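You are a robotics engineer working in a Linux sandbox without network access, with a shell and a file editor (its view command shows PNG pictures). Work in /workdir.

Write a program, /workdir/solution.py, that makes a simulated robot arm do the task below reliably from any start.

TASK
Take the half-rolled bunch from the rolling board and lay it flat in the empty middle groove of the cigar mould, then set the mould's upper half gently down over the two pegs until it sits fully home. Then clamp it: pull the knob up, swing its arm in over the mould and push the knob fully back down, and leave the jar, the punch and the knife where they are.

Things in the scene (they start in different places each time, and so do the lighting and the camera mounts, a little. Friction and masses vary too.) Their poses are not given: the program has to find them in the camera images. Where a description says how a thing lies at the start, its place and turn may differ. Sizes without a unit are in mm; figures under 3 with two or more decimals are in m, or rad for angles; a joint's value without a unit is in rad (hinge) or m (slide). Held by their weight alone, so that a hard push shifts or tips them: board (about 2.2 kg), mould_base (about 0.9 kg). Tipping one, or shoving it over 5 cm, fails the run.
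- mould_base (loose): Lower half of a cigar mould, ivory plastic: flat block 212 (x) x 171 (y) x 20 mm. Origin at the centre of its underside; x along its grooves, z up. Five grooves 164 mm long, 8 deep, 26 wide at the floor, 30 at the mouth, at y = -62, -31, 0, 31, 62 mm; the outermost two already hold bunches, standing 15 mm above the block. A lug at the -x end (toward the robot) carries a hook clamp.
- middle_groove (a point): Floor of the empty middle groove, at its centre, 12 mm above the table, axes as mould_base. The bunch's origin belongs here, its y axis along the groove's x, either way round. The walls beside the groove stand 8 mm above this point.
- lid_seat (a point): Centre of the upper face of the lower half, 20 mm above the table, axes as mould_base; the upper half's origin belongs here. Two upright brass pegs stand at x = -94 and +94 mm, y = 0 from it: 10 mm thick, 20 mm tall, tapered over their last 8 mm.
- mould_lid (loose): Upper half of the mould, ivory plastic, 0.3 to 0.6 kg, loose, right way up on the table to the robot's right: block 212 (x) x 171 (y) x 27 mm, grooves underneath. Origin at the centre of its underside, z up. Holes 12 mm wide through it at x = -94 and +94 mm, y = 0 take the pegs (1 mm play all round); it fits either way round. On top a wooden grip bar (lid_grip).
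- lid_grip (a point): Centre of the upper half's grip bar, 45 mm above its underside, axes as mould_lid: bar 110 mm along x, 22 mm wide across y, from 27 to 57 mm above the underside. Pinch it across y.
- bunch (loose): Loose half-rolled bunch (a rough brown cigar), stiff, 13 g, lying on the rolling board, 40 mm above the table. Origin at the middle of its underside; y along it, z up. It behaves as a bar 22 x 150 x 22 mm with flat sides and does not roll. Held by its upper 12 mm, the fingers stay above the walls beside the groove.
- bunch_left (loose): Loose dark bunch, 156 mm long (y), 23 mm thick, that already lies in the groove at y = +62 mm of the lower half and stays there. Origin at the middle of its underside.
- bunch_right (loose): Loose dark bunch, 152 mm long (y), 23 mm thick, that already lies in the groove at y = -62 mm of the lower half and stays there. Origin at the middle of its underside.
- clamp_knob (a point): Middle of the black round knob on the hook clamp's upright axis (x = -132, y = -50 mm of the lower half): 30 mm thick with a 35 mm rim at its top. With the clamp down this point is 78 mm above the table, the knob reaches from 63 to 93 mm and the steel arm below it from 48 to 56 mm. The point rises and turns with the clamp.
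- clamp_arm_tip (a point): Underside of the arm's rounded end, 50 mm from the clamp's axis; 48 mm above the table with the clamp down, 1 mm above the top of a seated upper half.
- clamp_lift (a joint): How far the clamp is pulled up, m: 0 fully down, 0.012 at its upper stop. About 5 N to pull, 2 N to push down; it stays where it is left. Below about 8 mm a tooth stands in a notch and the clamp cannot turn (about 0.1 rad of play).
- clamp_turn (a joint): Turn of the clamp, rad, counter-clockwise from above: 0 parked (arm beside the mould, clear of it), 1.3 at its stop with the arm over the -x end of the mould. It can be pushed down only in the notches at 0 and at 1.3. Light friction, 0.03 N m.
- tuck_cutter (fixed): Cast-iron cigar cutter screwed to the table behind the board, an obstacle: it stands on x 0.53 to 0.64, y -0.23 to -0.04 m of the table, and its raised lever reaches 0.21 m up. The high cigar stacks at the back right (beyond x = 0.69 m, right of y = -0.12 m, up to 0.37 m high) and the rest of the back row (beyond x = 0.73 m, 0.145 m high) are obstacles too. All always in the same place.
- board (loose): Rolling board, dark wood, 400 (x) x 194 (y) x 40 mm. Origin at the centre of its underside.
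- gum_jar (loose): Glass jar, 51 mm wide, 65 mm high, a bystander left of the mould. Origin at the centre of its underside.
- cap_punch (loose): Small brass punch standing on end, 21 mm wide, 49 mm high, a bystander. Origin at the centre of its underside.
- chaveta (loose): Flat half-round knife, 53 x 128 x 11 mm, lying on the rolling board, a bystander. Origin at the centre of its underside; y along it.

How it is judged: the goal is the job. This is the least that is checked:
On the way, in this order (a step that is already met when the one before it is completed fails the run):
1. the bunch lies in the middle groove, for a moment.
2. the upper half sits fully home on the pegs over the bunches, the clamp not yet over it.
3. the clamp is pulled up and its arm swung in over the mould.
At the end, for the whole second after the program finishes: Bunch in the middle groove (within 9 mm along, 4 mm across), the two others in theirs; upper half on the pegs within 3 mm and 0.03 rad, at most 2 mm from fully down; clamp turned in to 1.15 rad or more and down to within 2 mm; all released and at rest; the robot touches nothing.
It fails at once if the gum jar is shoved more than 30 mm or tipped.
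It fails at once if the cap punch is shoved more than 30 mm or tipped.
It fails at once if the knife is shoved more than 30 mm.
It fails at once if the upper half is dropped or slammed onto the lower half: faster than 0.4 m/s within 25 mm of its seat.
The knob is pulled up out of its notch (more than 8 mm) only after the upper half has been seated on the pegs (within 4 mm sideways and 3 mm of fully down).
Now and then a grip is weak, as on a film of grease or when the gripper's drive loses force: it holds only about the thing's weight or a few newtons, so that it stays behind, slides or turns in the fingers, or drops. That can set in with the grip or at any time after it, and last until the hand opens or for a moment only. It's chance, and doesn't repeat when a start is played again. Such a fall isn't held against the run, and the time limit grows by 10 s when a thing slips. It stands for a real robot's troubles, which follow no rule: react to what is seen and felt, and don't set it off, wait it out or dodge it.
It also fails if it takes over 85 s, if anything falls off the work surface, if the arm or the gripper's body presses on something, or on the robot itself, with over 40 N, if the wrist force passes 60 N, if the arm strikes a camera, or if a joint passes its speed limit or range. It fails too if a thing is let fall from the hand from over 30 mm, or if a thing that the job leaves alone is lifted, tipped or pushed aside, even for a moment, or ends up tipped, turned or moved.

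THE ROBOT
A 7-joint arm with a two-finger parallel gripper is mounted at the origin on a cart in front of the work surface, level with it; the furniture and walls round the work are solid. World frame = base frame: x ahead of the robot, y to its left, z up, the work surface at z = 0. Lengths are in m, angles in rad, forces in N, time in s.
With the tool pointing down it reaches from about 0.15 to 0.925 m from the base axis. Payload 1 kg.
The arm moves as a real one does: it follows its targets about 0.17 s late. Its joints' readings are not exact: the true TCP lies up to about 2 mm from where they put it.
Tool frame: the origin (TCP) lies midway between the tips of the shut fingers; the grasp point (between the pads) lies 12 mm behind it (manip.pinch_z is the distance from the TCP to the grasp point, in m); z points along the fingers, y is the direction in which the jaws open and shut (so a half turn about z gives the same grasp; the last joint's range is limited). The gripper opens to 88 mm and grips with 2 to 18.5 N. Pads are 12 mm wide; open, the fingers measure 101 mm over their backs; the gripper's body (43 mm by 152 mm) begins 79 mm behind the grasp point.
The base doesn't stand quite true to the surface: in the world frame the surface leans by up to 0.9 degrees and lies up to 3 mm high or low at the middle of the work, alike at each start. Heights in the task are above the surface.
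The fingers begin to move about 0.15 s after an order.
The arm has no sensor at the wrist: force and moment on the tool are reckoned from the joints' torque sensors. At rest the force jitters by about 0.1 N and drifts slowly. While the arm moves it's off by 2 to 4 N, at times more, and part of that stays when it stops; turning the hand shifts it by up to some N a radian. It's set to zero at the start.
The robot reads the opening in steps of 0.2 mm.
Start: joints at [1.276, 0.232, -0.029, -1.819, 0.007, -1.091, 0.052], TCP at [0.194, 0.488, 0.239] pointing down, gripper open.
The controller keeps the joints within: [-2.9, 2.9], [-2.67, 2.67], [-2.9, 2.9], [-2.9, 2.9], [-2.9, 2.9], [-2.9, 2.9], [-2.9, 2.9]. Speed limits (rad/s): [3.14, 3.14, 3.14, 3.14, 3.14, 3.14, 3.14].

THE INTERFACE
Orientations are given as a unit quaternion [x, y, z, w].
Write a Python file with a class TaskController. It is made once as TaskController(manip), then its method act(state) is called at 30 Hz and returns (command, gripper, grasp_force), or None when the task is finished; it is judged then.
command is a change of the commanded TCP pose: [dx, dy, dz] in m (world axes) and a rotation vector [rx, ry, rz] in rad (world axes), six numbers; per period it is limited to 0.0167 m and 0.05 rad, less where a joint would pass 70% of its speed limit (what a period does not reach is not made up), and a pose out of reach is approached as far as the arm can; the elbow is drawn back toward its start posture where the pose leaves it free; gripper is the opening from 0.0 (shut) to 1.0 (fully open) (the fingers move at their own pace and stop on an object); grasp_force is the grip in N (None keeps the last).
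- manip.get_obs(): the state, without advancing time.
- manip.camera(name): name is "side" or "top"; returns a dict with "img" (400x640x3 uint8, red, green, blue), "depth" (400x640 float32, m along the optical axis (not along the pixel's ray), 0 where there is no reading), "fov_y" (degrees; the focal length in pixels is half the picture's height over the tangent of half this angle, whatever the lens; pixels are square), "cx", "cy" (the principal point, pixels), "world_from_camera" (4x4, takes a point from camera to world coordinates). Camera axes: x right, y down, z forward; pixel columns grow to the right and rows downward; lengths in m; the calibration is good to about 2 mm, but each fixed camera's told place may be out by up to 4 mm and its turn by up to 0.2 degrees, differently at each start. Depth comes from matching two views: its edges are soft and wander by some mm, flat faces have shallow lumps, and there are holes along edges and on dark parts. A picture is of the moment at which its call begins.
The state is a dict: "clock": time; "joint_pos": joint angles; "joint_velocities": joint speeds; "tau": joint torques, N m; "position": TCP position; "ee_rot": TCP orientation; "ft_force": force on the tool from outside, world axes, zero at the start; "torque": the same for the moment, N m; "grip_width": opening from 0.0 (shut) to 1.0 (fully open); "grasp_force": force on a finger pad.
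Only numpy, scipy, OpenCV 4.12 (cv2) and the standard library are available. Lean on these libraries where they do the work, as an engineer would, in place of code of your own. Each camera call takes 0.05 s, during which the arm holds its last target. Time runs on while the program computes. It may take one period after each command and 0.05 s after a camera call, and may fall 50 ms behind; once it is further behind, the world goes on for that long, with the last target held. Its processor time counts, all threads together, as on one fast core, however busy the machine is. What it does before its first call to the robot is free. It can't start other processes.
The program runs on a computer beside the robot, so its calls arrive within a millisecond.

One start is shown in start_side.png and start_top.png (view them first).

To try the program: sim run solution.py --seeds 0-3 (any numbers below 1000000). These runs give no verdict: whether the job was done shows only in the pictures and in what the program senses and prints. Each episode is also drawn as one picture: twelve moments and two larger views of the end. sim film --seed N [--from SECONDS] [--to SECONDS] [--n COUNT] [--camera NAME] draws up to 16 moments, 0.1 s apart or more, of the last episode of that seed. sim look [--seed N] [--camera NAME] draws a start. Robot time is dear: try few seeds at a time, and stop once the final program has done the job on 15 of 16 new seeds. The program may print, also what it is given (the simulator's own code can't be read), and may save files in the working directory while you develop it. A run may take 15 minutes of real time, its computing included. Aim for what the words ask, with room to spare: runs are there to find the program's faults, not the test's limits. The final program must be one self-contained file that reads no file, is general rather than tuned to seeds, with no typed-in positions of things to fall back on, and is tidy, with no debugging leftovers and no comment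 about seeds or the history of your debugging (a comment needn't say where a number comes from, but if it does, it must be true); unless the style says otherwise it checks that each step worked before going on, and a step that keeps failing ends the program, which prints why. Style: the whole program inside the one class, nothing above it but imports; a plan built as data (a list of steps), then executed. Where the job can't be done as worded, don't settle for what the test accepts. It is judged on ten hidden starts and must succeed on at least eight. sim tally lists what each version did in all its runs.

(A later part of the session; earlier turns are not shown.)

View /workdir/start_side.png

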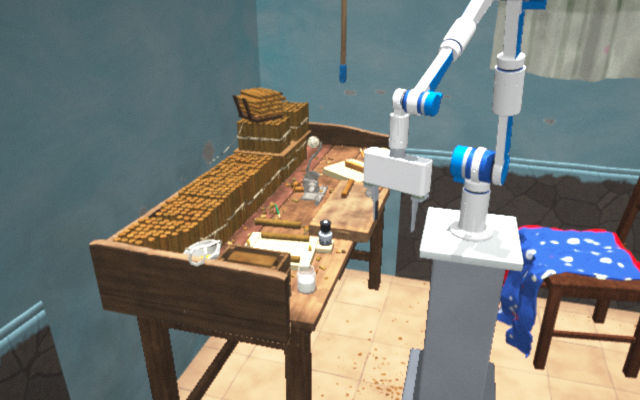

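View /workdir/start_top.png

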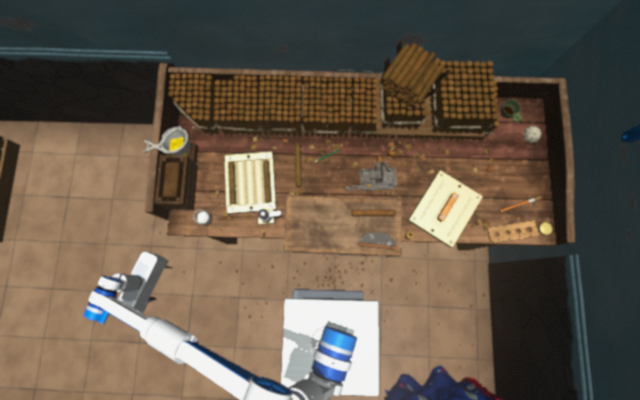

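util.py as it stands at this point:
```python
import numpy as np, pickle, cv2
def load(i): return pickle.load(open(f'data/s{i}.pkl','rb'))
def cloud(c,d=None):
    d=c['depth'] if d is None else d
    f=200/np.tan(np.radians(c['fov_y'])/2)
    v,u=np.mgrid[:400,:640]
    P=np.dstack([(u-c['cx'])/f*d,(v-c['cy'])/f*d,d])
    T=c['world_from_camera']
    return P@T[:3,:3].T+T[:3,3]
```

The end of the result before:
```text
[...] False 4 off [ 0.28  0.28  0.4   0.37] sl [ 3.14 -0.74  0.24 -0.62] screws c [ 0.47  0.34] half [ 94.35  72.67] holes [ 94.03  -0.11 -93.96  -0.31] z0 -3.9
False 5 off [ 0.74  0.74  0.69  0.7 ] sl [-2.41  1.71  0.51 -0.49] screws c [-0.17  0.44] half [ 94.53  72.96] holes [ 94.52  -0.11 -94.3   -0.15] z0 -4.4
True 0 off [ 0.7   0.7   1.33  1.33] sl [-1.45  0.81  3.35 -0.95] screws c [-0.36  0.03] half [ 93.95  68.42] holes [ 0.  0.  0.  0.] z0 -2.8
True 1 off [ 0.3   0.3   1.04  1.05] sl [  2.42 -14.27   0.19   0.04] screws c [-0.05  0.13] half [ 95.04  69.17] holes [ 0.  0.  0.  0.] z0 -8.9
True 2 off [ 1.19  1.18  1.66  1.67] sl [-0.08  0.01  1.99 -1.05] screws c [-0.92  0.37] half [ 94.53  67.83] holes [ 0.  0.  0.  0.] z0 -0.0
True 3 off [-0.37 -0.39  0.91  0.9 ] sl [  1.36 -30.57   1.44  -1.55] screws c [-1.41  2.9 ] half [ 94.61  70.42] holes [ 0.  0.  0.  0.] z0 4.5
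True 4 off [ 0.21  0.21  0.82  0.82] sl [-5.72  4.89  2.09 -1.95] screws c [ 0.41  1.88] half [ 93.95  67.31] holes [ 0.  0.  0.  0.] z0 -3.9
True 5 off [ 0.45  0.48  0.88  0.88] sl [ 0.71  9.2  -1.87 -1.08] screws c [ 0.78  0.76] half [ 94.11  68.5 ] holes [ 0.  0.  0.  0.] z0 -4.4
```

```bash
cd /workdir; cat > v4.py <<'E'
from util import *
np.set_printoptions(linewidth=250)
Q=[]
for i in range(6):
    D=load(i)
    for cam in ('top','side'):
        c=D[cam][0]; Q.append(cloud(c)[c['depth']>0])
Q=np.vstack(Q)
def tab(xs,ys):
    print('     ',' '.join(f'{y*100:4.0f}' for y in ys))
    for x in xs:
        r=[]
        q=Q[abs(Q[:,0]-x)<.01]
        for y in ys:
            z=np.sort(q[abs(q[:,1]-y)<.01,2]); r.append(max(z[-3]*1e3,-99) if len(z)>3 else -99)
        print(f'{x:.2f} ',' '.join(f'{v:4.0f}' for v in r))
tab(np.arange(.74,.27,-.02),np.arange(.06,-.3,-.02))
tab(np.arange(.76,.3,-.02),np.arange(.62,.1,-.02))
tab(np.arange(.74,.3,-.02),np.arange(-.3,-.8,-.02))
E
python3 v4.py
cat > exp1.py <<'E'
import numpy as np, pickle
from scipy.spatial.transform import Rotation as Ro
class TaskController:
    def __init__(s,m): s.m=m; s.g=None; s.log=[]; s.pics={}; s.open=1.; s.F=2.; s.tag=''
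    def act(s,st):
        s.st=st
        if s.g is None: s.p=st['position'].copy(); s.R=Ro.from_quat(st['ee_rot']); s.g=s.run()
        s.log.append((s.tag,st,s.p.copy(),s.R.as_quat()))
        c=next(s.g,None)
        if c is None: pickle.dump((s.log,s.pics),open('data/exp1.pkl','wb')); return None
        return c,s.open,s.F
    def wait(s,t):
        for i in range(int(t*30)): yield np.zeros(6)
    def go(s,p,yaw,v=.3):
        p=np.array(p);R=Ro.from_euler('z',yaw)*Ro.from_euler('x',np.pi)
        d=p-s.p; r=(R*s.R.inv()).as_rotvec()
        n=int(30*max(1.6*np.linalg.norm(d)/v,1.6*np.linalg.norm(r)/1.4,.4))
        for k in np.diff((1-np.cos(np.linspace(0,np.pi,n+1)))/2):
            s.p=s.p+d*k; s.R=Ro.from_rotvec(r*k)*s.R; yield np.r_[d*k,r*k]
        yield from s.wait(.6)
    def snap(s,n): s.pics[n]={c:s.m.camera(c) for c in('top','side')}
    def run(s):
        t=-.3926; c=np.array([.5652,.3319,0]); R=Ro.from_euler('z',t)
        M=lambda *p:c+R.apply(p)
        s.tag='go'; s.open=0
        yield from s.go(M(-.132,-.05,.11),t,.45); s.snap('knob')
        s.tag='touch'; f0=s.st['ft_force'][2]
        for i in range(80):
            if s.st['ft_force'][2]-f0>5: break
            s.p[2]-=.0004; yield np.array([0,0,-.0004,0,0,0])
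        yield from s.wait(.5)
        s.tag='up'
        yield from s.go(M(-.132,-.05,.11),t); s.open=.9; yield from s.wait(1)
        for dy in (.008,-.008):
            s.tag='pos'
            yield from s.go(M(-.132,-.05+dy,.068),t)
            s.tag='probe'; s.open=0; yield from s.wait(1.5); s.snap(f'p{dy}'); s.open=.9; yield from s.wait(.7)
        s.tag='tour'
        yield from s.go(M(-.132,-.05,.13),t)
        yield from s.go(M(0,0,.13),t); s.snap('mould_hi')
        yield from s.go(M(0,0,.06),t); s.snap('mould_lo')
        yield from s.go(M(0,0,.13),t)
        yield from s.go([.45,.1,.14],t); s.snap('board_l')
        yield from s.go([.41,-.05,.14],1.57); s.snap('board')
        yield from s.go([.41,-.3,.14],.6);
        yield from s.go([.54,-.437,.1],.65); s.snap('lid')
E
sim run exp1.py --seeds 0
cat > e1.py <<'E'
from util import *
from scipy.spatial.transform import Rotation as Ro
np.set_printoptions(precision=2,suppress=True,linewidth=190,sign=' ',floatmode='fixed')
log,pics=pickle.load(open('data/exp1.pkl','rb'))
for i,(tag,st,p,q) in enumerate(log):
    if i%({'touch':2,'probe':3,'tour':12}.get(tag,4))==0: print(f"{st['clock']:.2f}",tag,st['position']*1e3,(st['position']-p)*1e3,(Ro.from_quat(st['ee_rot'])*Ro.from_quat(q).inv()).as_rotvec()*1e3,st['ft_force'],st['torque'],f"{st['grip_width']*88:.1f} {st['grasp_force']:.1f}")
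t=[cv2.resize(p['top']['img'][100:300,170:520,::-1],None,fx=1.8,fy=1.8) for k,p in pics.items()]+[cv2.resize(pics['p0.008']['side']['img'][180:280,230:405,::-1],None,fx=3.6,fy=3.6)]
cv2.imwrite('a.png',np.vstack([np.hstack(t[i:i+3]) for i in (0,3,6)]))
E
python3 e1.py
```

View /workdir/a.png

```text
         6    4    2   -0   -2   -4   -6   -8  -10  -12  -14  -16  -18  -20  -22  -24  -26  -28
0.74   152  148  147  149  151  150  147  148  152  237  359  371  373  374  374  374  356  348
0.72   131  134  138  134  134  136  143  145  146  256  263  274  347  360  371  359  269  266
0.70    12   14    9   14   13   11    9    9    9  233  261  263  258  259  343  263  260  214
0.68    11   14   13   14   14    9    9    6    8   10    9   13   20   26   25   21   13   12
0.66    10   13   14   12   10    5    6    8    8    8   12   29   22   20   20   12   18   39
0.64    12   12    9   10   11   11   11   13   13   13   20   46   41   27   48   69   52   12
0.62     9    9    7    9   10   12   17   16   17   17   57   87   78   76   17    9   12   13
0.60     8   10   11    9   10   13   16   18   23   50   80  142  127   78   35   34   39   28
0.58    11   14   12   10   10   14   15   16   20   55   81  162  157   69   45   24   24   24
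0.56    12   15   10    8    9   10   16   21   22   39   51  172  181   22   21   26   27   27
0.54     9   11    8   10   18   23   29   25   26   35   32   27   27   21   15   25   29   28
0.52    20   19   17   20   20   17   21   18   17   18   24   17   17   22   21   23   31   30
0.50    44   43   40   42   42   45   44   49   49   48   46   48   46   47   38   25   30   31
0.48    62   59   58   60   52   49   48   51   50   50   48   49   49   48   43   39   28   32
0.46    67   66   67   66   59   53   51   51   50   48   49   50   49   47   43   35   37   33
0.44    62   61   60   66   65   63   61   58   54   48   49   51   50   47   44   36   36   36
0.42    60   59   56   58   59   58   59   62   53   50   56   54   52   46   42   31   37   38
0.40    49   48   48   48   50   48   56   63   60   61   56   49   45   47   40   34   29   29
0.38    48   49   46   48   91   47   64   59   50   50   52   47   47   46   43   28   27   22
0.36    50   49   48   47   53   49   60   50   52   52   50   50   49   48   41   20    4    5
0.34    51   61   49   52   49   47   46   53   57   58   58   58   57   58   42    5  -99  -99
0.32    50   49   51   50   50   49   57   58   64   58   51   51   49   48   42  -16  -99  -99
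0.30    58   63   57   50  338  337   47   48   50   47   38   37   39   35  -99  -99  -99  -99
0.28   -99  -99  -99  -99  -99  -99  -99  -99  -99  -99  -99  -99  -99  -99  -99  -99  -99  -99
        62   60   58   56   54   52   50   48   46   44   42   40   38   36   34   32   30   28   26   24   22   20   18   16   14   12
0.76   150  151  145  132  141  140  146  148  148  149  148  150  149  148  150  151  150  148  153  156  156  154  153  154  152  151
0.74   148  149  146  129  107  137  142  148  152  152  148  148  148  146  148  151  150  152  154  155  155  155  153  154  153  150
0.72   149  151  148  125  120  122  140  144  142  138  141  143  142  144  141  138  138  134  140  141  141  149  145  142  139  122
0.70   150  150  149  132  136  131  126  121  106   97   97   77   64   38    9   25   21   12   10   10   11   11   11   14   25   25
0.68   149  150  153  148  139  138  133  127   11   87   89   57   25   25   23   28   23   17   14   12   14   12   11   20   30   30
0.66   160  163  160  157  145  144  139  131  107   82   28   33   32   33   36   30   29   25   16   11    9    9   10   24   28   28
0.64   159  165  167  163  158  150  140  115   15   28   31   32   38   38   45   34   34   27   22   22   17   11   12   21   26   25
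0.62   159  164  169  161  161  151  126  117  108   36   46   33   46   41   42   37   42   28   32   28   22   11   11   17   26   27
0.60   153  147  143  135  131  132  136  125  111   38   68   64   55   54   44   37   44   32   34   35   25    9    7   16   26   28
0.58   146  148  145  133  134  133  130  128  108   87   82   37   40   46   40   34   41   34   36   37   22    7    6   17   22   28
0.56   144  147  144  133  135  134  131  128  105   90   78   34   39   36   36   36   41   33   36   36   17    7    8   17   22   30
0.54   144  144  141  132  137  133  131  128  105   35   39   36   57   48   39   37   39   33   32   24   11   12   11   12   21   28
0.52   142  143  143  132  134  133  130  128  107   86   78   39   46   36   40   36   40   34   33   17   10   10   10   17   28   30
0.50   141  144  142  133  136  132  131  120  109   85   73   38   29   51   39   38   41   36   33   14   15   25   37   39   43   45
0.48   139  144  141  132  134  134  127  123  111   33   51   50   40   28   26   37   36   36   24   17   44   48   45   46   47   53
0.46   140  142  143  131  128  132  133  126  106   53   40   34   32   42   55   72   61   63   61   37   57   50   47   46   62   66
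0.44   140  141  141  130  132  135  132  125   50   44   38   28   26   90   92   88   92   88   78   14   49   48   46   47   59   56
0.42   138  139  136  111   48   57   57   56   58   54   35   33   48   93   96   99   92   83   62   43   25   37   47   48   48   62
0.40   -99    3    7    8   61   59   59   58   56   54   45   13   35   92   93   94   94   91   57   50   42   46   47   49   48   57
0.38   -99    1    9    8   60   63   62   58   56   55   46   14    8    9   83   89   80   78   30    9    8   42   45   48   49   50
0.36   -99   -1    8    7   15   52   61   51   47   45    6    5    6    6    5    5    8    8    7    7    5   43   46   48   50   50
0.34   -99  -99  -99  -99  -99  -99  -99  -99  -99  -99  -99  -99  -99  -99  -99  -99  -99  -99  -99  -99  -99   43   48  171   50   50
0.32   -99  -99  -99  -99  -99  -99  -99  -99  -99  -99  -99  -99  -99  -99  -99  -99  -99  -99  -99  214  -99   44   46  149   66   50
       -30  -32  -34  -36  -38  -40  -42  -44  -46  -48  -50  -52  -54  -56  -58  -60  -62  -64  -66  -68  -70  -72  -74  -76  -78
0.74   286  287  282  282  283  281  283  282  282  279  264  164  160  124  174  170   95   17   36   49   60   58   53   92  111
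0.72   268  281  283  282  284  285  285  284  281  278  246  242  213  172   19    9   12   24   41   40   42   43   33   93  107
0.70   263  280  282  283  284  286  286  285  283  279  258   46   12   12    9   11   10   13   12   14   14   15   23   93  109
0.68    13   47   29   15   43   65   17   20   20   14   19   16   15   15   14   17   15   13   13   14   13   14   15   93  109
0.66    21   70   17    8   18   26   71   41   23   18   15   13   16   18   13   14   10   12   12   10    8   11   19   93  111
0.64    90   98   30   25   83   32   28   32   35   33   27   14   22   19   13   14   11   10   13   12    9   12   27   89  544
0.62    15   29   27   32   31   34   37   40   37   35   30   27   12   21   12   14   10   11   16   10   10   10   79   87  666
0.60    27   29   36   35   34   37   41   39   39   39   36   15   12    9   11   12    9   10   11   11   11   11   70   86  102
0.58    27   33   38   44   51   56   58   51   38   36   32   26   15   16   14   10    8    6    9    8    9   14   70   87  100
0.56    31   32   39   49   54   59   64   58   42   38   35   28   24   15   12   10    9    8    9    8    9   10   77   86   99
0.54    30   46   43   44   54   53   63   62   52   38   33   29   26   17    8    8    9    8   12    9   10   11   48   82   95
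0.52    30   54   54   54   53   55   54   65   59   42   34   30   28   28   12    8    9    9    9   11   11   14   49   76   92
0.50    31   45   56   55   53   56   53   64   57   45   34   35   30   27   11   10   11   13   15   13   10    9   47   69   84
0.48    33   42   57   54   56   54   52   66   53   35   36   39   33   12   11   11   14   15   13    9   10    9   52   66   82
0.46    33   46   58   56   52   43   36   51   41   37   37   39   35   10    9    9   10    9    9    9   10   11   51   64   81
0.44    40   41   56   60   59   46   33   35   37   38   36   39   35   11   10    9   11   10   11   14   20   20   57   83  213
0.42    29   29   29   31   58   45   32   33   30   32   22   16   14   12   13   15   17   71   25   78   64   48   57   56   74
0.40    30   30   29   28   34   31   27   26   23   23    9    7   11   21  261   16   19   17   23   17  142   18   22   66   72
0.38    29   27   29   28   27   19   28   18   13   12    6    8   10   18   17   18   21   20   19   16   14   12    7   11   66
0.36    23   22   25  163   15  129    4    6    6    4    4    8    5   16   16    7    5    3  315    8   10    8    5    5   59
0.34   -99  -99  -99  -99  -99  -99  -99  -99  -99  -99  -99  -99  -99  -99  -99  -99  -99  -99  -99  -99  -99  -99  -99  -99  -99
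0.32   -99  -99  -99  -99  -99  -99  -99  -99  -99  -99  -99  -99  -99  -99  -99  -99  -99  -99  -99  -99  -99  -99  -99  -99  -99
seed 0: ran (27.62 s, 0.05 s of it while the program computed)
  peaks (forces smoothed over 0.04 s; joint_speed as a share of its limit): {'wrist_N': 14.52, 'joint_speed': 0.5}
seed 0 drawn, picture: /workdir/pics/film_7_0.png
1 run
0.00  [ 193.92  487.37  237.78] [ 0.00  0.00  0.00] [ 0.00  0.00  0.00] [ 0.00  0.00  0.00] [-0.00 -0.00 -0.00] 87.9 0.0
0.13 go [ 193.92  487.37  237.78] [-3.10  2.04  1.72] [-0.00  0.02 20.62] [-0.04 -0.07 -0.06] [-0.02 -0.02 -0.00] 87.9 0.0
0.27 go [ 196.01  486.95  237.29] [-10.15   7.62   6.30] [ 3.11 -0.79 64.84] [-0.66 -0.27  0.10] [-0.06  0.09  0.03] 73.7 0.0
0.40 go [ 204.72  481.18  232.91] [-16.13  11.50  10.07] [  3.20  -1.18 108.07] [-0.42 -0.21  0.49] [-0.04  0.07  0.02] 49.3 0.0
0.53 go [ 218.54  472.14  225.21] [-21.75  15.22  13.17] [  2.76  -1.21 147.93] [-0.09  0.51 -0.35] [ 0.04 -0.02 -0.01] 24.5 0.0
0.67 go [ 237.04  460.14  214.99] [-26.39  18.42  15.79] [  2.58  -1.31 180.59] [ 0.20 -0.04 -0.01] [-0.03 -0.05 -0.01] 3.1 0.0
0.80 go [ 259.42  445.57  202.59] [-29.61  20.66  17.61] [  2.31  -1.35 203.57] [ 0.93  0.29 -0.06] [ 0.02 -0.17 -0.05] 0.5 0.0
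0.93 go [ 284.44  429.23  188.71] [-31.26  21.84  18.54] [  1.97  -1.36 215.60] [ 1.49 -1.06 -0.60] [-0.21 -0.26 -0.06] 0.5 0.0
1.07 go [ 310.79  411.96  174.09] [-31.23  21.85  18.53] [  1.56  -1.33 215.99] [ 2.08 -1.67  0.04] [-0.30 -0.35 -0.10] 0.5 0.0
1.20 go [ 337.04  394.69  159.51] [-29.53  20.69  17.57] [  1.05  -1.33 204.74] [ 3.07 -1.40 -0.46] [-0.27 -0.50 -0.15] 0.5 0.0
1.33 go [ 360.94  377.28  144.95] [-27.06  17.36  14.90] [ -1.09   0.36 182.23] [ 2.21 -2.72  0.03] [-0.45 -0.38 -0.14] 0.5 0.0
1.47 go [ 382.61  362.53  132.59] [-22.57  13.89  12.08] [ -1.94   0.69 150.06] [ 3.04 -3.34 -0.06] [-0.56 -0.51 -0.19] 0.5 0.0
1.60 go [ 400.49  350.64  122.66] [-16.68   9.88   8.80] [ -2.35   0.55 109.91] [ 3.03 -2.94 -0.78] [-0.53 -0.49 -0.19] 0.5 0.0
1.73 go [ 413.39  341.98  115.44] [-9.95  5.27  5.01] [-2.73  0.45 63.84] [ 3.10 -3.99 -0.91] [-0.70 -0.49 -0.23] 0.5 0.0
1.87 go [ 421.62  336.23  111.84] [-2.49  0.03  1.84] [-2.98 -0.90 17.04] [ 3.08 -4.18 -0.74] [-0.71 -0.48 -0.22] 0.5 0.0
2.00 go [ 423.96  335.69  110.71] [-0.16 -0.51  0.71] [-2.03 -1.15  2.00] [ 3.31 -3.93 -0.96] [-0.69 -0.53 -0.24] 0.5 0.0
2.13 go [ 424.50  336.84  110.22] [ 0.39  0.63  0.22] [-1.56 -1.26  0.60] [ 3.11 -3.96 -1.56] [-0.73 -0.48 -0.25] 0.5 0.0
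2.27 go [ 424.86  337.30  110.78] [ 0.75  1.09  0.78] [-0.44 -2.18  0.41] [ 2.79 -3.95 -1.42] [-0.72 -0.42 -0.23] 0.5 0.0
2.40 go [ 424.57  336.97  110.78] [ 0.45  0.76  0.78] [-0.52 -1.84  0.18] [ 2.86 -3.82 -1.71] [-0.72 -0.44 -0.23] 0.5 0.0
2.57 touch [ 424.40  336.80  110.78] [ 0.29  0.60  1.58] [-0.43 -1.62  0.10] [ 3.05 -3.96 -1.62] [-0.74 -0.47 -0.24] 0.5 0.0
2.63 touch [ 424.51  336.70  110.60] [ 0.39  0.50  2.20] [-0.50 -1.85 -0.08] [ 3.17 -3.95 -1.56] [-0.75 -0.49 -0.25] 0.5 0.0
2.70 touch [ 424.49  336.67  110.07] [ 0.38  0.46  2.47] [-0.59 -1.85 -0.09] [ 3.08 -4.03 -1.63] [-0.76 -0.46 -0.25] 0.5 0.0
2.77 touch [ 424.40  336.67  109.34] [ 0.29  0.47  2.54] [-0.68 -1.69  0.02] [ 3.12 -4.04 -1.52] [-0.76 -0.49 -0.25] 0.5 0.0
2.83 touch [ 424.33  336.68  108.55] [ 0.22  0.47  2.55] [-0.73 -1.55  0.09] [ 3.08 -4.28 -1.17] [-0.77 -0.48 -0.25] 0.5 0.0
2.90 touch [ 424.31  336.66  107.75] [ 0.20  0.46  2.55] [-0.75 -1.49  0.09] [ 3.25 -4.38 -1.05] [-0.78 -0.52 -0.25] 0.5 0.0
2.97 touch [ 424.31  336.65  106.96] [ 0.20  0.44  2.56] [-0.75 -1.47  0.07] [ 3.42 -4.18 -0.73] [-0.74 -0.57 -0.26] 0.5 0.0
3.03 touch [ 424.33  336.63  106.18] [ 0.21  0.42  2.58] [-0.73 -1.49  0.03] [ 3.61 -4.17 -1.07] [-0.74 -0.58 -0.28] 0.5 0.0
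3.10 touch [ 424.34  336.62  105.41] [ 0.23  0.42  2.61] [-0.69 -1.53  0.01] [ 3.95 -4.09 -0.98] [-0.75 -0.64 -0.28] 0.5 0.0
3.17 touch [ 424.35  336.63  104.67] [ 0.24  0.43  2.67] [-0.61 -1.60  0.01] [ 3.94 -4.45 -1.15] [-0.80 -0.65 -0.30] 0.5 0.0
3.23 touch [ 424.36  336.64  103.94] [ 0.25  0.44  2.74] [-0.51 -1.68  0.00] [ 3.87 -4.63 -0.76] [-0.80 -0.63 -0.30] 0.5 0.0
3.30 touch [ 424.38  336.66  103.23] [ 0.26  0.46  2.83] [-0.38 -1.80  0.01] [ 3.63 -4.48 -0.60] [-0.78 -0.59 -0.28] 0.5 0.0
3.37 touch [ 424.39  336.68  102.53] [ 0.28  0.47  2.93] [-0.23 -1.93  0.01] [ 3.37 -4.87 -0.42] [-0.84 -0.57 -0.27] 0.5 0.0
3.43 touch [ 424.41  336.71  101.86] [ 0.30  0.51  3.06] [-0.05 -2.08  0.02] [ 3.13 -4.67 -0.56] [-0.82 -0.52 -0.27] 0.5 0.0
3.50 touch [ 424.43  336.74  101.20] [ 0.32  0.53  3.20] [ 0.15 -2.25  0.03] [ 2.82 -4.23 -0.09] [-0.72 -0.46 -0.24] 0.5 0.0
3.57 touch [ 424.46  336.77  100.55] [ 0.34  0.56  3.35] [ 0.37 -2.44  0.03] [ 2.66 -4.26 -0.16] [-0.72 -0.45 -0.23] 0.5 0.0
3.63 touch [ 424.48  336.79   99.86] [ 0.37  0.58  3.46] [ 0.51 -2.59  0.03] [ 2.78 -4.60 -0.55] [-0.80 -0.46 -0.26] 0.5 0.0
3.70 touch [ 424.47  336.77   98.93] [ 0.35  0.57  3.33] [ 0.33 -2.44  0.03] [ 2.71 -4.31 -0.51] [-0.76 -0.45 -0.24] 0.5 0.0
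3.77 touch [ 424.42  336.73   97.93] [ 0.31  0.53  3.13] [ 0.04 -2.18  0.04] [ 2.74 -4.44 -0.60] [-0.78 -0.44 -0.25] 0.5 0.0
3.83 touch [ 424.39  336.69   96.95] [ 0.27  0.49  2.95] [-0.22 -1.95  0.04] [ 2.81 -4.73 -0.37] [-0.81 -0.47 -0.25] 0.5 0.0
3.90 touch [ 424.37  336.67   96.02] [ 0.25  0.46  2.82] [-0.40 -1.79  0.04] [ 2.75 -4.79 -0.34] [-0.81 -0.46 -0.24] 0.5 0.0
3.97 touch [ 424.36  336.66   95.14] [ 0.24  0.45  2.74] [-0.52 -1.70  0.04] [ 2.42 -4.54 -0.32] [-0.79 -0.40 -0.23] 0.5 0.0
4.03 touch [ 424.61  336.76   94.87] [ 0.50  0.56  2.87] [-0.49 -1.88  0.07] [ 1.16 -4.73  5.63] [-0.83 -0.18 -0.23] 0.5 2.9
4.10 touch [ 424.86  336.89   94.75] [ 0.74  0.68  2.75] [-0.38 -2.02 -0.06] [-0.23 -5.48  9.42] [-0.96  0.08 -0.22] 0.5 4.8
4.17 touch [ 425.05  336.98   94.65] [ 0.94  0.77  2.65] [-0.52 -2.01 -0.09] [-1.19 -5.86 12.75] [-1.02  0.26 -0.22] 0.5 6.5
4.23 touch [ 425.13  337.02   94.63] [ 1.02  0.82  2.63] [-0.60 -1.97 -0.12] [-1.47 -6.18 13.37] [-1.10  0.33 -0.22] 0.5 6.8
4.30 touch [ 425.14  337.03   94.63] [ 1.02  0.82  2.63] [-0.54 -2.08 -0.11] [-1.49 -6.22 13.50] [-1.10  0.32 -0.23] 0.5 6.9
4.37 touch [ 425.14  337.03   94.62] [ 1.02  0.82  2.62] [-0.50 -2.14 -0.10] [-1.52 -6.25 13.42] [-1.11  0.33 -0.23] 0.5 6.9
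4.43 touch [ 425.14  337.03   94.62] [ 1.03  0.82  2.62] [-0.49 -2.16 -0.09] [-1.55 -6.23 13.46] [-1.12  0.34 -0.22] 0.5 6.9
4.50 touch [ 425.14  337.03   94.62] [ 1.03  0.82  2.62] [-0.49 -2.18 -0.10] [-1.49 -6.29 13.49] [-1.13  0.34 -0.23] 0.5 6.9
4.63 up [ 425.07  336.99   94.67] [ 0.96  0.79 -1.83] [-0.51 -2.14 -0.14] [-1.28 -6.12 11.10] [-1.10  0.29 -0.23] 0.5 5.7
4.77 up [ 424.14  336.49   95.82] [ 0.03  0.28 -9.68] [-1.89 -0.61  0.12] [ 2.91 -4.08 -0.85] [-0.72 -0.45 -0.23] 0.5 0.0
4.90 up [ 423.05  335.47  102.48] [-1.06 -0.74 -7.52] [-3.75  1.72 -0.05] [ 2.53 -4.40 -1.34] [-0.79 -0.38 -0.23] 0.5 0.0
5.03 up [ 424.08  336.32  108.78] [-0.03  0.12 -1.22] [-1.19 -1.06 -0.07] [ 2.42 -4.61 -1.15] [-0.83 -0.37 -0.24] 0.5 0.0
5.17 up [ 424.13  336.45  110.14] [ 0.02  0.24  0.14] [-1.05 -1.13  0.00] [ 2.24 -5.05 -1.05] [-0.87 -0.36 -0.24] 0.5 0.0
5.30 up [ 424.33  336.63  110.49] [ 0.22  0.42  0.49] [-0.88 -1.35  0.03] [ 2.39 -4.90 -1.12] [-0.87 -0.38 -0.24] 0.5 0.0
5.43 up [ 424.60  336.87  110.81] [ 0.49  0.66  0.81] [-0.45 -1.84  0.05] [ 2.31 -5.08 -1.05] [-0.91 -0.37 -0.25] 0.5 0.0
5.57 up [ 424.87  337.11  111.09] [ 0.75  0.91  1.09] [-0.03 -2.30  0.08] [ 2.32 -5.15 -1.05] [-0.91 -0.37 -0.24] 0.5 0.0
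5.70 up [ 424.81  337.07  111.11] [ 0.70  0.86  1.11] [-0.10 -2.21  0.08] [ 2.30 -5.18 -1.16] [-0.93 -0.35 -0.26] 4.5 0.0
5.83 up [ 424.49  336.78  110.89] [ 0.38  0.58  0.89] [-0.59 -1.64  0.05] [ 2.47 -4.84 -1.04] [-0.85 -0.39 -0.24] 26.8 0.0
5.97 up [ 424.35  336.65  110.81] [ 0.23  0.44  0.81] [-0.84 -1.36  0.05] [ 2.63 -5.06 -0.89] [-0.89 -0.42 -0.25] 51.4 0.0
6.10 up [ 424.32  336.62  110.77] [ 0.20  0.42  0.77] [-0.83 -1.37  0.04] [ 2.64 -4.73 -1.01] [-0.85 -0.42 -0.24] 74.7 0.0
6.23 up [ 424.32  336.62  110.75] [ 0.21  0.41  0.75] [-0.79 -1.43  0.04] [ 2.67 -4.84 -1.01] [-0.85 -0.42 -0.25] 78.9 0.0
6.37 up [ 424.32  336.62  110.74] [ 0.21  0.42  0.74] [-0.76 -1.47  0.04] [ 2.69 -4.80 -1.02] [-0.84 -0.43 -0.26] 79.2 0.0
6.50 up [ 424.33  336.63  110.73] [ 0.22  0.42  0.73] [-0.74 -1.49  0.04] [ 2.73 -4.75 -0.99] [-0.85 -0.43 -0.25] 79.2 0.0
6.63 pos [ 424.57  336.90  110.52] [-0.31 -1.16 11.02] [ 0.19 -2.48 -0.02] [ 2.57 -4.73 -0.69] [-0.83 -0.42 -0.25] 79.2 0.0
6.77 pos [ 425.91  339.05  102.61] [-0.50 -2.70 24.11] [ 2.54 -5.14 -0.11] [ 2.20 -4.72 -0.29] [-0.81 -0.35 -0.22] 79.2 0.0
6.90 pos [ 426.40  341.59   83.45] [-0.77 -2.01 15.45] [-0.44 -2.08  0.45] [ 2.70 -4.31  1.21] [-0.67 -0.51 -0.25] 79.2 0.0
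7.03 pos [ 426.46  343.03   70.91] [-0.71 -0.56  2.91] [-2.63  0.76  0.29] [ 2.58 -5.13 -1.08] [-0.89 -0.41 -0.25] 79.2 0.0
7.17 pos [ 427.26  343.84   69.09] [ 0.08  0.25  1.09] [-1.09 -0.99 -0.08] [ 2.26 -4.46  0.09] [-0.75 -0.38 -0.23] 79.2 0.0
7.30 pos [ 427.55  344.11   68.97] [ 0.38  0.52  0.97] [-0.43 -1.81 -0.08] [ 2.55 -4.51 -0.31] [-0.78 -0.42 -0.23] 79.2 0.0
7.43 pos [ 427.41  344.02   68.71] [ 0.23  0.42  0.71] [-0.71 -1.51 -0.03] [ 2.63 -4.68 -0.35] [-0.80 -0.43 -0.23] 79.2 0.0
7.60 probe [ 427.36  343.99   68.51] [ 0.18  0.39  0.51] [-0.96 -1.26  0.02] [ 2.90 -4.50 -0.37] [-0.78 -0.49 -0.25] 79.2 0.0
7.70 probe [ 427.33  343.96   68.40] [ 0.16  0.36  0.40] [-1.11 -1.10  0.02] [ 2.97 -4.40 -0.40] [-0.76 -0.50 -0.25] 75.1 0.0
7.80 probe [ 427.26  343.86   68.29] [ 0.09  0.26  0.29] [-1.53 -0.80  0.17] [ 2.74 -5.20  0.08] [-1.00 -0.41 -0.25] 58.9 1.0
7.90 probe [ 426.49  342.81   67.78] [-0.69 -0.79 -0.22] [-3.22  1.12 -0.78] [ 1.39 -5.98  1.61] [-1.03 -0.24 -0.28] 40.7 1.0
8.00 probe [ 426.81  343.66   67.91] [-0.36  0.06 -0.09] [-1.65 -0.47  0.16] [ 3.01 -4.93 -0.23] [-0.90 -0.47 -0.28] 33.7 2.0
8.10 probe [ 426.86  343.64   67.95] [-0.32  0.04 -0.05] [-1.58 -0.43 -0.03] [ 2.68 -4.98 -0.89] [-0.89 -0.43 -0.30] 33.7 2.0
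8.20 probe [ 426.90  343.68   67.99] [-0.28  0.08 -0.01] [-1.53 -0.46 -0.02] [ 2.44 -5.32 -1.68] [-0.92 -0.41 -0.28] 33.7 2.0
8.30 probe [ 426.94  343.72   68.05] [-0.23  0.12  0.05] [-1.45 -0.51 -0.00] [ 2.10 -5.48 -2.17] [-0.94 -0.35 -0.28] 33.7 2.0
8.40 probe [ 426.96  343.79   68.13] [-0.21  0.19  0.13] [-1.38 -0.54  0.03] [ 2.01 -5.40 -2.84] [-0.92 -0.35 -0.28] 33.7 2.0
8.50 probe [ 427.00  343.89   68.20] [-0.17  0.29  0.20] [-1.24 -0.65  0.12] [ 2.26 -5.25 -3.43] [-0.90 -0.38 -0.28] 33.7 2.0
8.60 probe [ 427.05  343.98   68.27] [-0.13  0.38  0.27] [-1.11 -0.77  0.19] [ 2.23 -5.21 -4.00] [-0.88 -0.40 -0.29] 33.7 2.1
8.70 probe [ 427.10  344.06   68.35] [-0.08  0.47  0.35] [-0.97 -0.90  0.23] [ 2.19 -5.04 -4.61] [-0.87 -0.39 -0.27] 33.7 2.2
8.80 probe [ 427.15  344.14   68.44] [-0.02  0.54  0.44] [-0.84 -1.03  0.26] [ 2.14 -5.05 -4.55] [-0.85 -0.37 -0.28] 33.7 2.2
8.90 probe [ 427.21  344.20   68.56] [ 0.04  0.61  0.56] [-0.68 -1.21  0.28] [ 1.98 -4.89 -4.70] [-0.84 -0.36 -0.28] 33.7 2.2
9.00 probe [ 427.21  344.18   68.61] [ 0.03  0.58  0.61] [-0.66 -1.27  0.29] [ 1.97 -4.88 -4.63] [-0.84 -0.35 -0.29] 33.7 2.2
9.20 probe [ 427.23  344.16   68.68] [ 0.06  0.57  0.68] [-0.63 -1.34  0.26] [ 1.76 -4.88 -4.64] [-0.84 -0.32 -0.27] 33.7 2.2
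9.30 probe [ 427.85  344.18   69.20] [ 0.68  0.58  1.20] [-0.29 -2.82  0.71] [ 2.80 -5.01 -0.00] [-0.83 -0.47 -0.25] 37.9 0.0
9.40 probe [ 428.22  343.98   69.72] [ 1.04  0.39  1.72] [ 0.25 -3.51 -0.28] [ 2.92 -4.68 -0.26] [-0.80 -0.47 -0.25] 54.0 0.0
9.50 probe [ 428.23  344.04   69.70] [ 1.05  0.45  1.70] [ 0.36 -3.42 -0.44] [ 2.91 -4.75 -0.47] [-0.82 -0.49 -0.26] 72.1 0.0
9.60 probe [ 428.11  344.29   69.66] [ 0.94  0.69  1.66] [ 0.54 -3.25 -0.17] [ 2.82 -4.93 -0.28] [-0.85 -0.46 -0.26] 78.4 0.0
9.70 probe [ 428.07  344.42   69.63] [ 0.89  0.83  1.63] [ 0.60 -3.17 -0.04] [ 2.81 -5.17 -0.27] [-0.88 -0.47 -0.27] 79.1 0.0
9.80 probe [ 428.06  344.50   69.60] [ 0.88  0.91  1.60] [ 0.63 -3.12  0.01] [ 2.85 -5.19 -0.30] [-0.90 -0.47 -0.27] 79.2 0.0
9.93 pos [ 428.00  344.42   69.46] [ 2.36  4.52  1.46] [ 0.62 -3.02  0.07] [ 2.88 -5.11  0.03] [-0.88 -0.48 -0.28] 79.2 0.0
10.07 pos [ 426.04  340.92   68.32] [ 3.45  8.41  0.32] [-0.90 -1.23  0.34] [ 2.94 -4.50 -0.22] [-0.77 -0.48 -0.25] 79.2 0.0
10.20 pos [ 422.74  334.94   68.28] [ 1.69  6.12  0.28] [-1.00 -0.53  1.76] [ 3.22 -4.35 -0.53] [-0.76 -0.54 -0.25] 79.2 0.0
10.33 pos [ 420.97  331.02   68.59] [-0.09  2.20  0.59] [-0.69 -0.51  1.64] [ 3.51 -4.64 -0.18] [-0.79 -0.59 -0.28] 79.2 0.0
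10.47 pos [ 421.12  329.89   68.73] [ 0.07  1.08  0.73] [-0.46 -1.23  0.80] [ 3.41 -4.21 -0.25] [-0.73 -0.57 -0.26] 79.2 0.0
10.60 pos [ 421.17  329.61   68.69] [ 0.11  0.79  0.69] [-0.45 -1.28  0.39] [ 3.28 -4.19 -0.13] [-0.72 -0.54 -0.25] 79.2 0.0
10.73 pos [ 421.20  329.39   68.68] [ 0.15  0.58  0.68] [-0.46 -1.26  0.04] [ 3.20 -4.23 -0.15] [-0.71 -0.54 -0.25] 79.2 0.0
10.90 probe [ 421.40  329.06   68.74] [ 0.35  0.24  0.74] [-0.77 -1.58 -0.01] [ 3.15 -4.07  0.11] [-0.70 -0.53 -0.25] 79.2 0.0
11.00 probe [ 421.51  328.88   68.76] [ 0.46  0.07  0.76] [-0.92 -1.72 -0.47] [ 3.23 -4.05 -0.24] [-0.68 -0.54 -0.24] 75.1 0.0
11.10 probe [ 421.98  329.34   68.81] [ 0.93  0.53  0.81] [ 0.51 -3.31 -0.78] [ 3.39 -3.20 -1.38] [-0.60 -0.56 -0.27] 59.1 0.7
11.20 probe [ 422.10  329.07   68.81] [ 1.05  0.25  0.81] [ 0.08 -3.30 -0.97] [ 3.23 -3.84 -1.47] [-0.71 -0.50 -0.25] 40.7 0.4
11.30 probe [ 421.93  328.48   68.78] [ 0.88 -0.34  0.78] [-1.10 -2.45 -1.10] [ 2.26 -4.61 -0.90] [-0.80 -0.36 -0.20] 33.7 2.0
11.40 probe [ 421.90  328.55   68.80] [ 0.85 -0.27  0.80] [-0.99 -2.38 -1.10] [ 2.45 -4.88 -1.20] [-0.87 -0.39 -0.20] 33.7 2.1
11.50 probe [ 421.86  328.58   68.80] [ 0.81 -0.24  0.80] [-1.06 -2.22 -1.01] [ 2.66 -5.02 -1.43] [-0.90 -0.41 -0.20] 33.7 2.1
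11.60 probe [ 421.81  328.60   68.79] [ 0.76 -0.21  0.79] [-1.05 -2.16 -0.91] [ 2.97 -5.13 -1.24] [-0.91 -0.47 -0.20] 33.7 2.1
11.70 probe [ 421.78  328.63   68.79] [ 0.73 -0.18  0.79] [-1.02 -2.12 -0.87] [ 3.19 -5.36 -1.25] [-0.95 -0.51 -0.20] 33.7 2.1
11.80 probe [ 421.75  328.66   68.79] [ 0.69 -0.15  0.79] [-1.05 -2.03 -0.81] [ 3.57 -5.47 -1.23] [-0.99 -0.56 -0.21] 33.7 2.1
11.90 probe [ 421.64  328.87   68.79] [ 0.59  0.05  0.79] [-0.85 -1.92 -0.70] [ 3.84 -5.48 -1.34] [-0.98 -0.60 -0.22] 33.7 2.1
12.00 probe [ 421.55  329.02   68.79] [ 0.50  0.20  0.79] [-0.72 -1.85 -0.55] [ 3.94 -5.51 -1.37] [-0.99 -0.62 -0.24] 33.7 2.1
12.10 probe [ 421.51  329.11   68.79] [ 0.46  0.29  0.79] [-0.69 -1.83 -0.39] [ 3.93 -5.66 -1.41] [-0.99 -0.63 -0.26] 33.7 2.1
12.20 probe [ 421.48  329.19   68.79] [ 0.42  0.37  0.79] [-0.63 -1.81 -0.28] [ 4.01 -5.60 -1.44] [-1.01 -0.62 -0.25] 33.7 2.1
12.30 probe [ 421.44  329.20   68.79] [ 0.38  0.39  0.79] [-0.64 -1.79 -0.18] [ 4.02 -5.44 -1.41] [-0.99 -0.65 -0.25] 33.7 2.1
12.50 probe [ 421.42  329.20   68.78] [ 0.37  0.39  0.78] [-0.64 -1.77 -0.12] [ 4.22 -5.51 -1.24] [-0.98 -0.66 -0.24] 33.7 2.0
12.60 probe [ 420.80  329.42   68.65] [-0.26  0.60  0.65] [-0.87 -0.62  0.51] [ 2.90 -4.44 -1.00] [-0.79 -0.45 -0.25] 37.7 0.0
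12.70 probe [ 420.31  329.77   68.49] [-0.75  0.95  0.49] [-0.75 -0.04  1.43] [ 2.81 -4.45 -1.09] [-0.80 -0.43 -0.25] 54.0 0.0
12.80 probe [ 420.32  329.75   68.49] [-0.74  0.94  0.49] [-0.76 -0.05  1.24] [ 2.95 -4.38 -1.01] [-0.79 -0.48 -0.25] 72.1 0.0
12.90 probe [ 420.32  329.76   68.50] [-0.74  0.95  0.50] [-0.75 -0.05  1.13] [ 2.91 -4.42 -0.94] [-0.79 -0.46 -0.23] 78.4 0.0
13.00 probe [ 420.37  329.71   68.50] [-0.69  0.90  0.50] [-0.93 -0.20  1.29] [ 2.99 -4.54 -0.95] [-0.82 -0.47 -0.24] 79.1 0.0
13.10 probe [ 420.40  329.68   68.51] [-0.65  0.87  0.51] [-1.03 -0.29  1.34] [ 2.99 -4.45 -0.99] [-0.80 -0.49 -0.26] 79.2 0.0
13.50 tour [ 423.51  333.35  108.98] [ -0.60  -2.86 -21.02] [-0.80 -0.76 -1.41] [ 2.47 -4.03 -0.17] [-0.70 -0.41 -0.21] 79.2 0.0
13.90 tour [ 424.12  336.01  129.94] [ 0.01 -0.19 -0.06] [-1.49 -0.53 -0.58] [ 3.37 -4.98 -1.05] [-0.88 -0.54 -0.28] 79.2 0.0
14.30 tour [ 427.52  336.91  131.81] [-20.94   1.44   1.81] [-0.17 -2.29  1.60] [ 1.80 -4.88 -0.64] [-0.87 -0.33 -0.24] 79.2 0.0
14.70 tour [ 517.08  334.75  132.02] [-36.92   2.51   2.02] [-0.11 -3.97 -0.27] [ 2.47 -4.37 -0.92] [-0.77 -0.35 -0.22] 79.2 0.0
15.10 tour [ 564.51  332.27  130.97] [-0.69  0.37  0.97] [-0.72 -1.93 -0.30] [ 2.17 -4.59 -0.20] [-0.80 -0.35 -0.22] 79.2 0.0
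15.60 tour [ 565.31  332.43  130.81] [ 0.11  0.53  5.49] [-0.67 -1.56  0.48] [ 1.95 -5.25 -0.20] [-0.89 -0.33 -0.24] 79.2 0.0
16.00 tour [ 565.30  332.36   72.31] [  0.10   0.46  12.31] [-1.79  0.43  0.16] [ 2.64 -4.34 -0.27] [-0.72 -0.45 -0.24] 79.2 0.0
16.40 tour [ 565.80  332.56   61.38] [ 0.60  0.66  1.38] [-0.15 -2.45  0.05] [ 2.22 -4.56  0.20] [-0.76 -0.38 -0.22] 79.2 0.0
16.90 tour [ 563.02  330.83   73.91] [ -2.18  -1.07 -38.59] [-5.25  5.69  0.04] [ 3.72 -5.42 -1.42] [-0.96 -0.60 -0.30] 79.2 0.0
17.30 tour [ 565.07  332.13  129.03] [-0.13  0.23 -0.97] [-1.12 -0.86  0.11] [ 2.84 -4.85 -1.29] [-0.87 -0.45 -0.26] 79.2 0.0
17.70 tour [ 565.28  332.23  130.36] [ 0.75  1.69  0.30] [-1.04 -0.98  0.05] [ 2.24 -5.49 -2.05] [-1.01 -0.32 -0.25] 79.2 0.0
18.10 tour [ 550.25  304.03  132.06] [15.14 32.69 -0.55] [ 0.32 -1.28  3.07] [ 3.11 -4.10  0.02] [-0.71 -0.52 -0.24] 79.2 0.0
18.50 tour [ 504.63  210.20  136.57] [20.59 41.68 -0.47] [-0.40 -1.63  2.37] [ 2.81 -4.24  0.27] [-0.69 -0.49 -0.25] 79.2 0.0
18.90 tour [ 460.82  122.04  140.45] [  9.30  18.99   0.59] [-0.62 -1.73  0.56] [ 4.29 -5.12 -0.72] [-0.87 -0.72 -0.33] 79.2 0.0
19.30 tour [ 450.59  100.98  140.73] [ 0.59  0.98  0.73] [-0.56 -1.62  0.23] [ 3.34 -3.72 -0.62] [-0.65 -0.55 -0.25] 79.2 0.0
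19.80 tour [ 450.26  100.14  140.74] [ 0.45  0.88  0.74] [-0.78 -1.55 -9.81] [ 3.60 -3.59 -0.22] [-0.63 -0.60 -0.25] 79.2 0.0
20.20 tour [ 447.85   91.42  140.71] [ 2.60  9.22  0.71] [  -0.41   -1.65 -113.14] [ 3.28 -3.15 -0.44] [-0.54 -0.54 -0.21] 79.2 0.0
20.60 tour [ 440.26   62.82  140.74] [  4.26  15.31   0.74] [   0.32   -1.67 -194.08] [ 3.29 -1.58 -0.08] [-0.28 -0.54 -0.17] 79.2 0.0
21.00 tour [ 429.58   22.65  140.78] [  4.68  16.78   0.78] [   1.12   -1.36 -215.41] [ 1.78  0.14  0.16] [ 0.05 -0.32 -0.08] 79.2 0.0
21.40 tour [419.06 -16.70 140.79] [  3.69  13.17   0.79] [   1.54   -0.75 -170.48] [ 0.63  0.98 -0.20] [ 0.15 -0.12 -0.05] 79.2 0.0
21.80 tour [412.08 -42.69 140.79] [ 1.73  5.99  0.79] [  1.52  -0.29 -71.67] [-0.91  1.63 -0.18] [ 0.28  0.15 -0.06] 79.2 0.0
22.20 tour [409.97 -49.79 140.85] [-0.03  0.21  0.85] [ 1.64 -0.26 -2.19] [-2.04  0.96 -0.46] [ 0.16  0.33 -0.01] 79.2 0.0
22.70 tour [410.02 -49.56 140.75] [ 0.02  1.98  0.75] [ 1.67 -0.12  6.03] [-1.96  0.89 -0.64] [ 0.14  0.31 -0.00] 79.2 0.0
23.10 tour [410.70 -82.72 140.78] [  0.70  35.53   0.78] [  1.80  -0.89 134.46] [-1.35  0.88 -0.11] [ 0.11  0.21 -0.00] 79.2 0.0
23.50 tour [ 410.78 -187.48  140.75] [  0.78  44.27   0.75] [  1.40  -1.15 169.97] [-0.13  0.51 -0.65] [ 0.05  0.00 -0.00] 79.2 0.0
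23.90 tour [ 409.91 -281.94  140.55] [-0.09 16.52  0.55] [-0.12 -1.06 66.07] [ 1.34 -0.11 -1.14] [-0.03 -0.25 -0.06] 79.2 0.0
24.30 tour [ 409.86 -299.58  140.16] [-0.14  0.42  0.16] [ 1.24 -0.30 -0.22] [ 2.53 -1.02 -0.82] [-0.21 -0.44 -0.09] 79.2 0.0
24.70 tour [ 410.61 -299.83  140.76] [-5.01  6.09  2.49] [ 1.26 -1.11 -1.75] [ 1.69 -0.71 -0.44] [-0.14 -0.29 -0.07] 79.2 0.0
25.10 tour [ 451.72 -342.92  128.94] [-30.08  32.74  11.03] [  0.24  -1.98 -11.76] [ 0.83  0.11 -0.61] [-0.01 -0.17 -0.04] 79.2 0.0
25.50 tour [ 523.51 -419.08  105.90] [-15.07  16.42   5.46] [ 0.22 -1.92 -6.99] [ 0.90 -0.39  0.50] [-0.02 -0.12 -0.02] 79.2 0.0
25.90 tour [ 539.77 -436.18  100.77] [-0.23  0.82  0.77] [ 1.09 -1.23  0.19] [ 0.97 -0.37  0.63] [-0.04 -0.16 -0.03] 79.2 0.0
```

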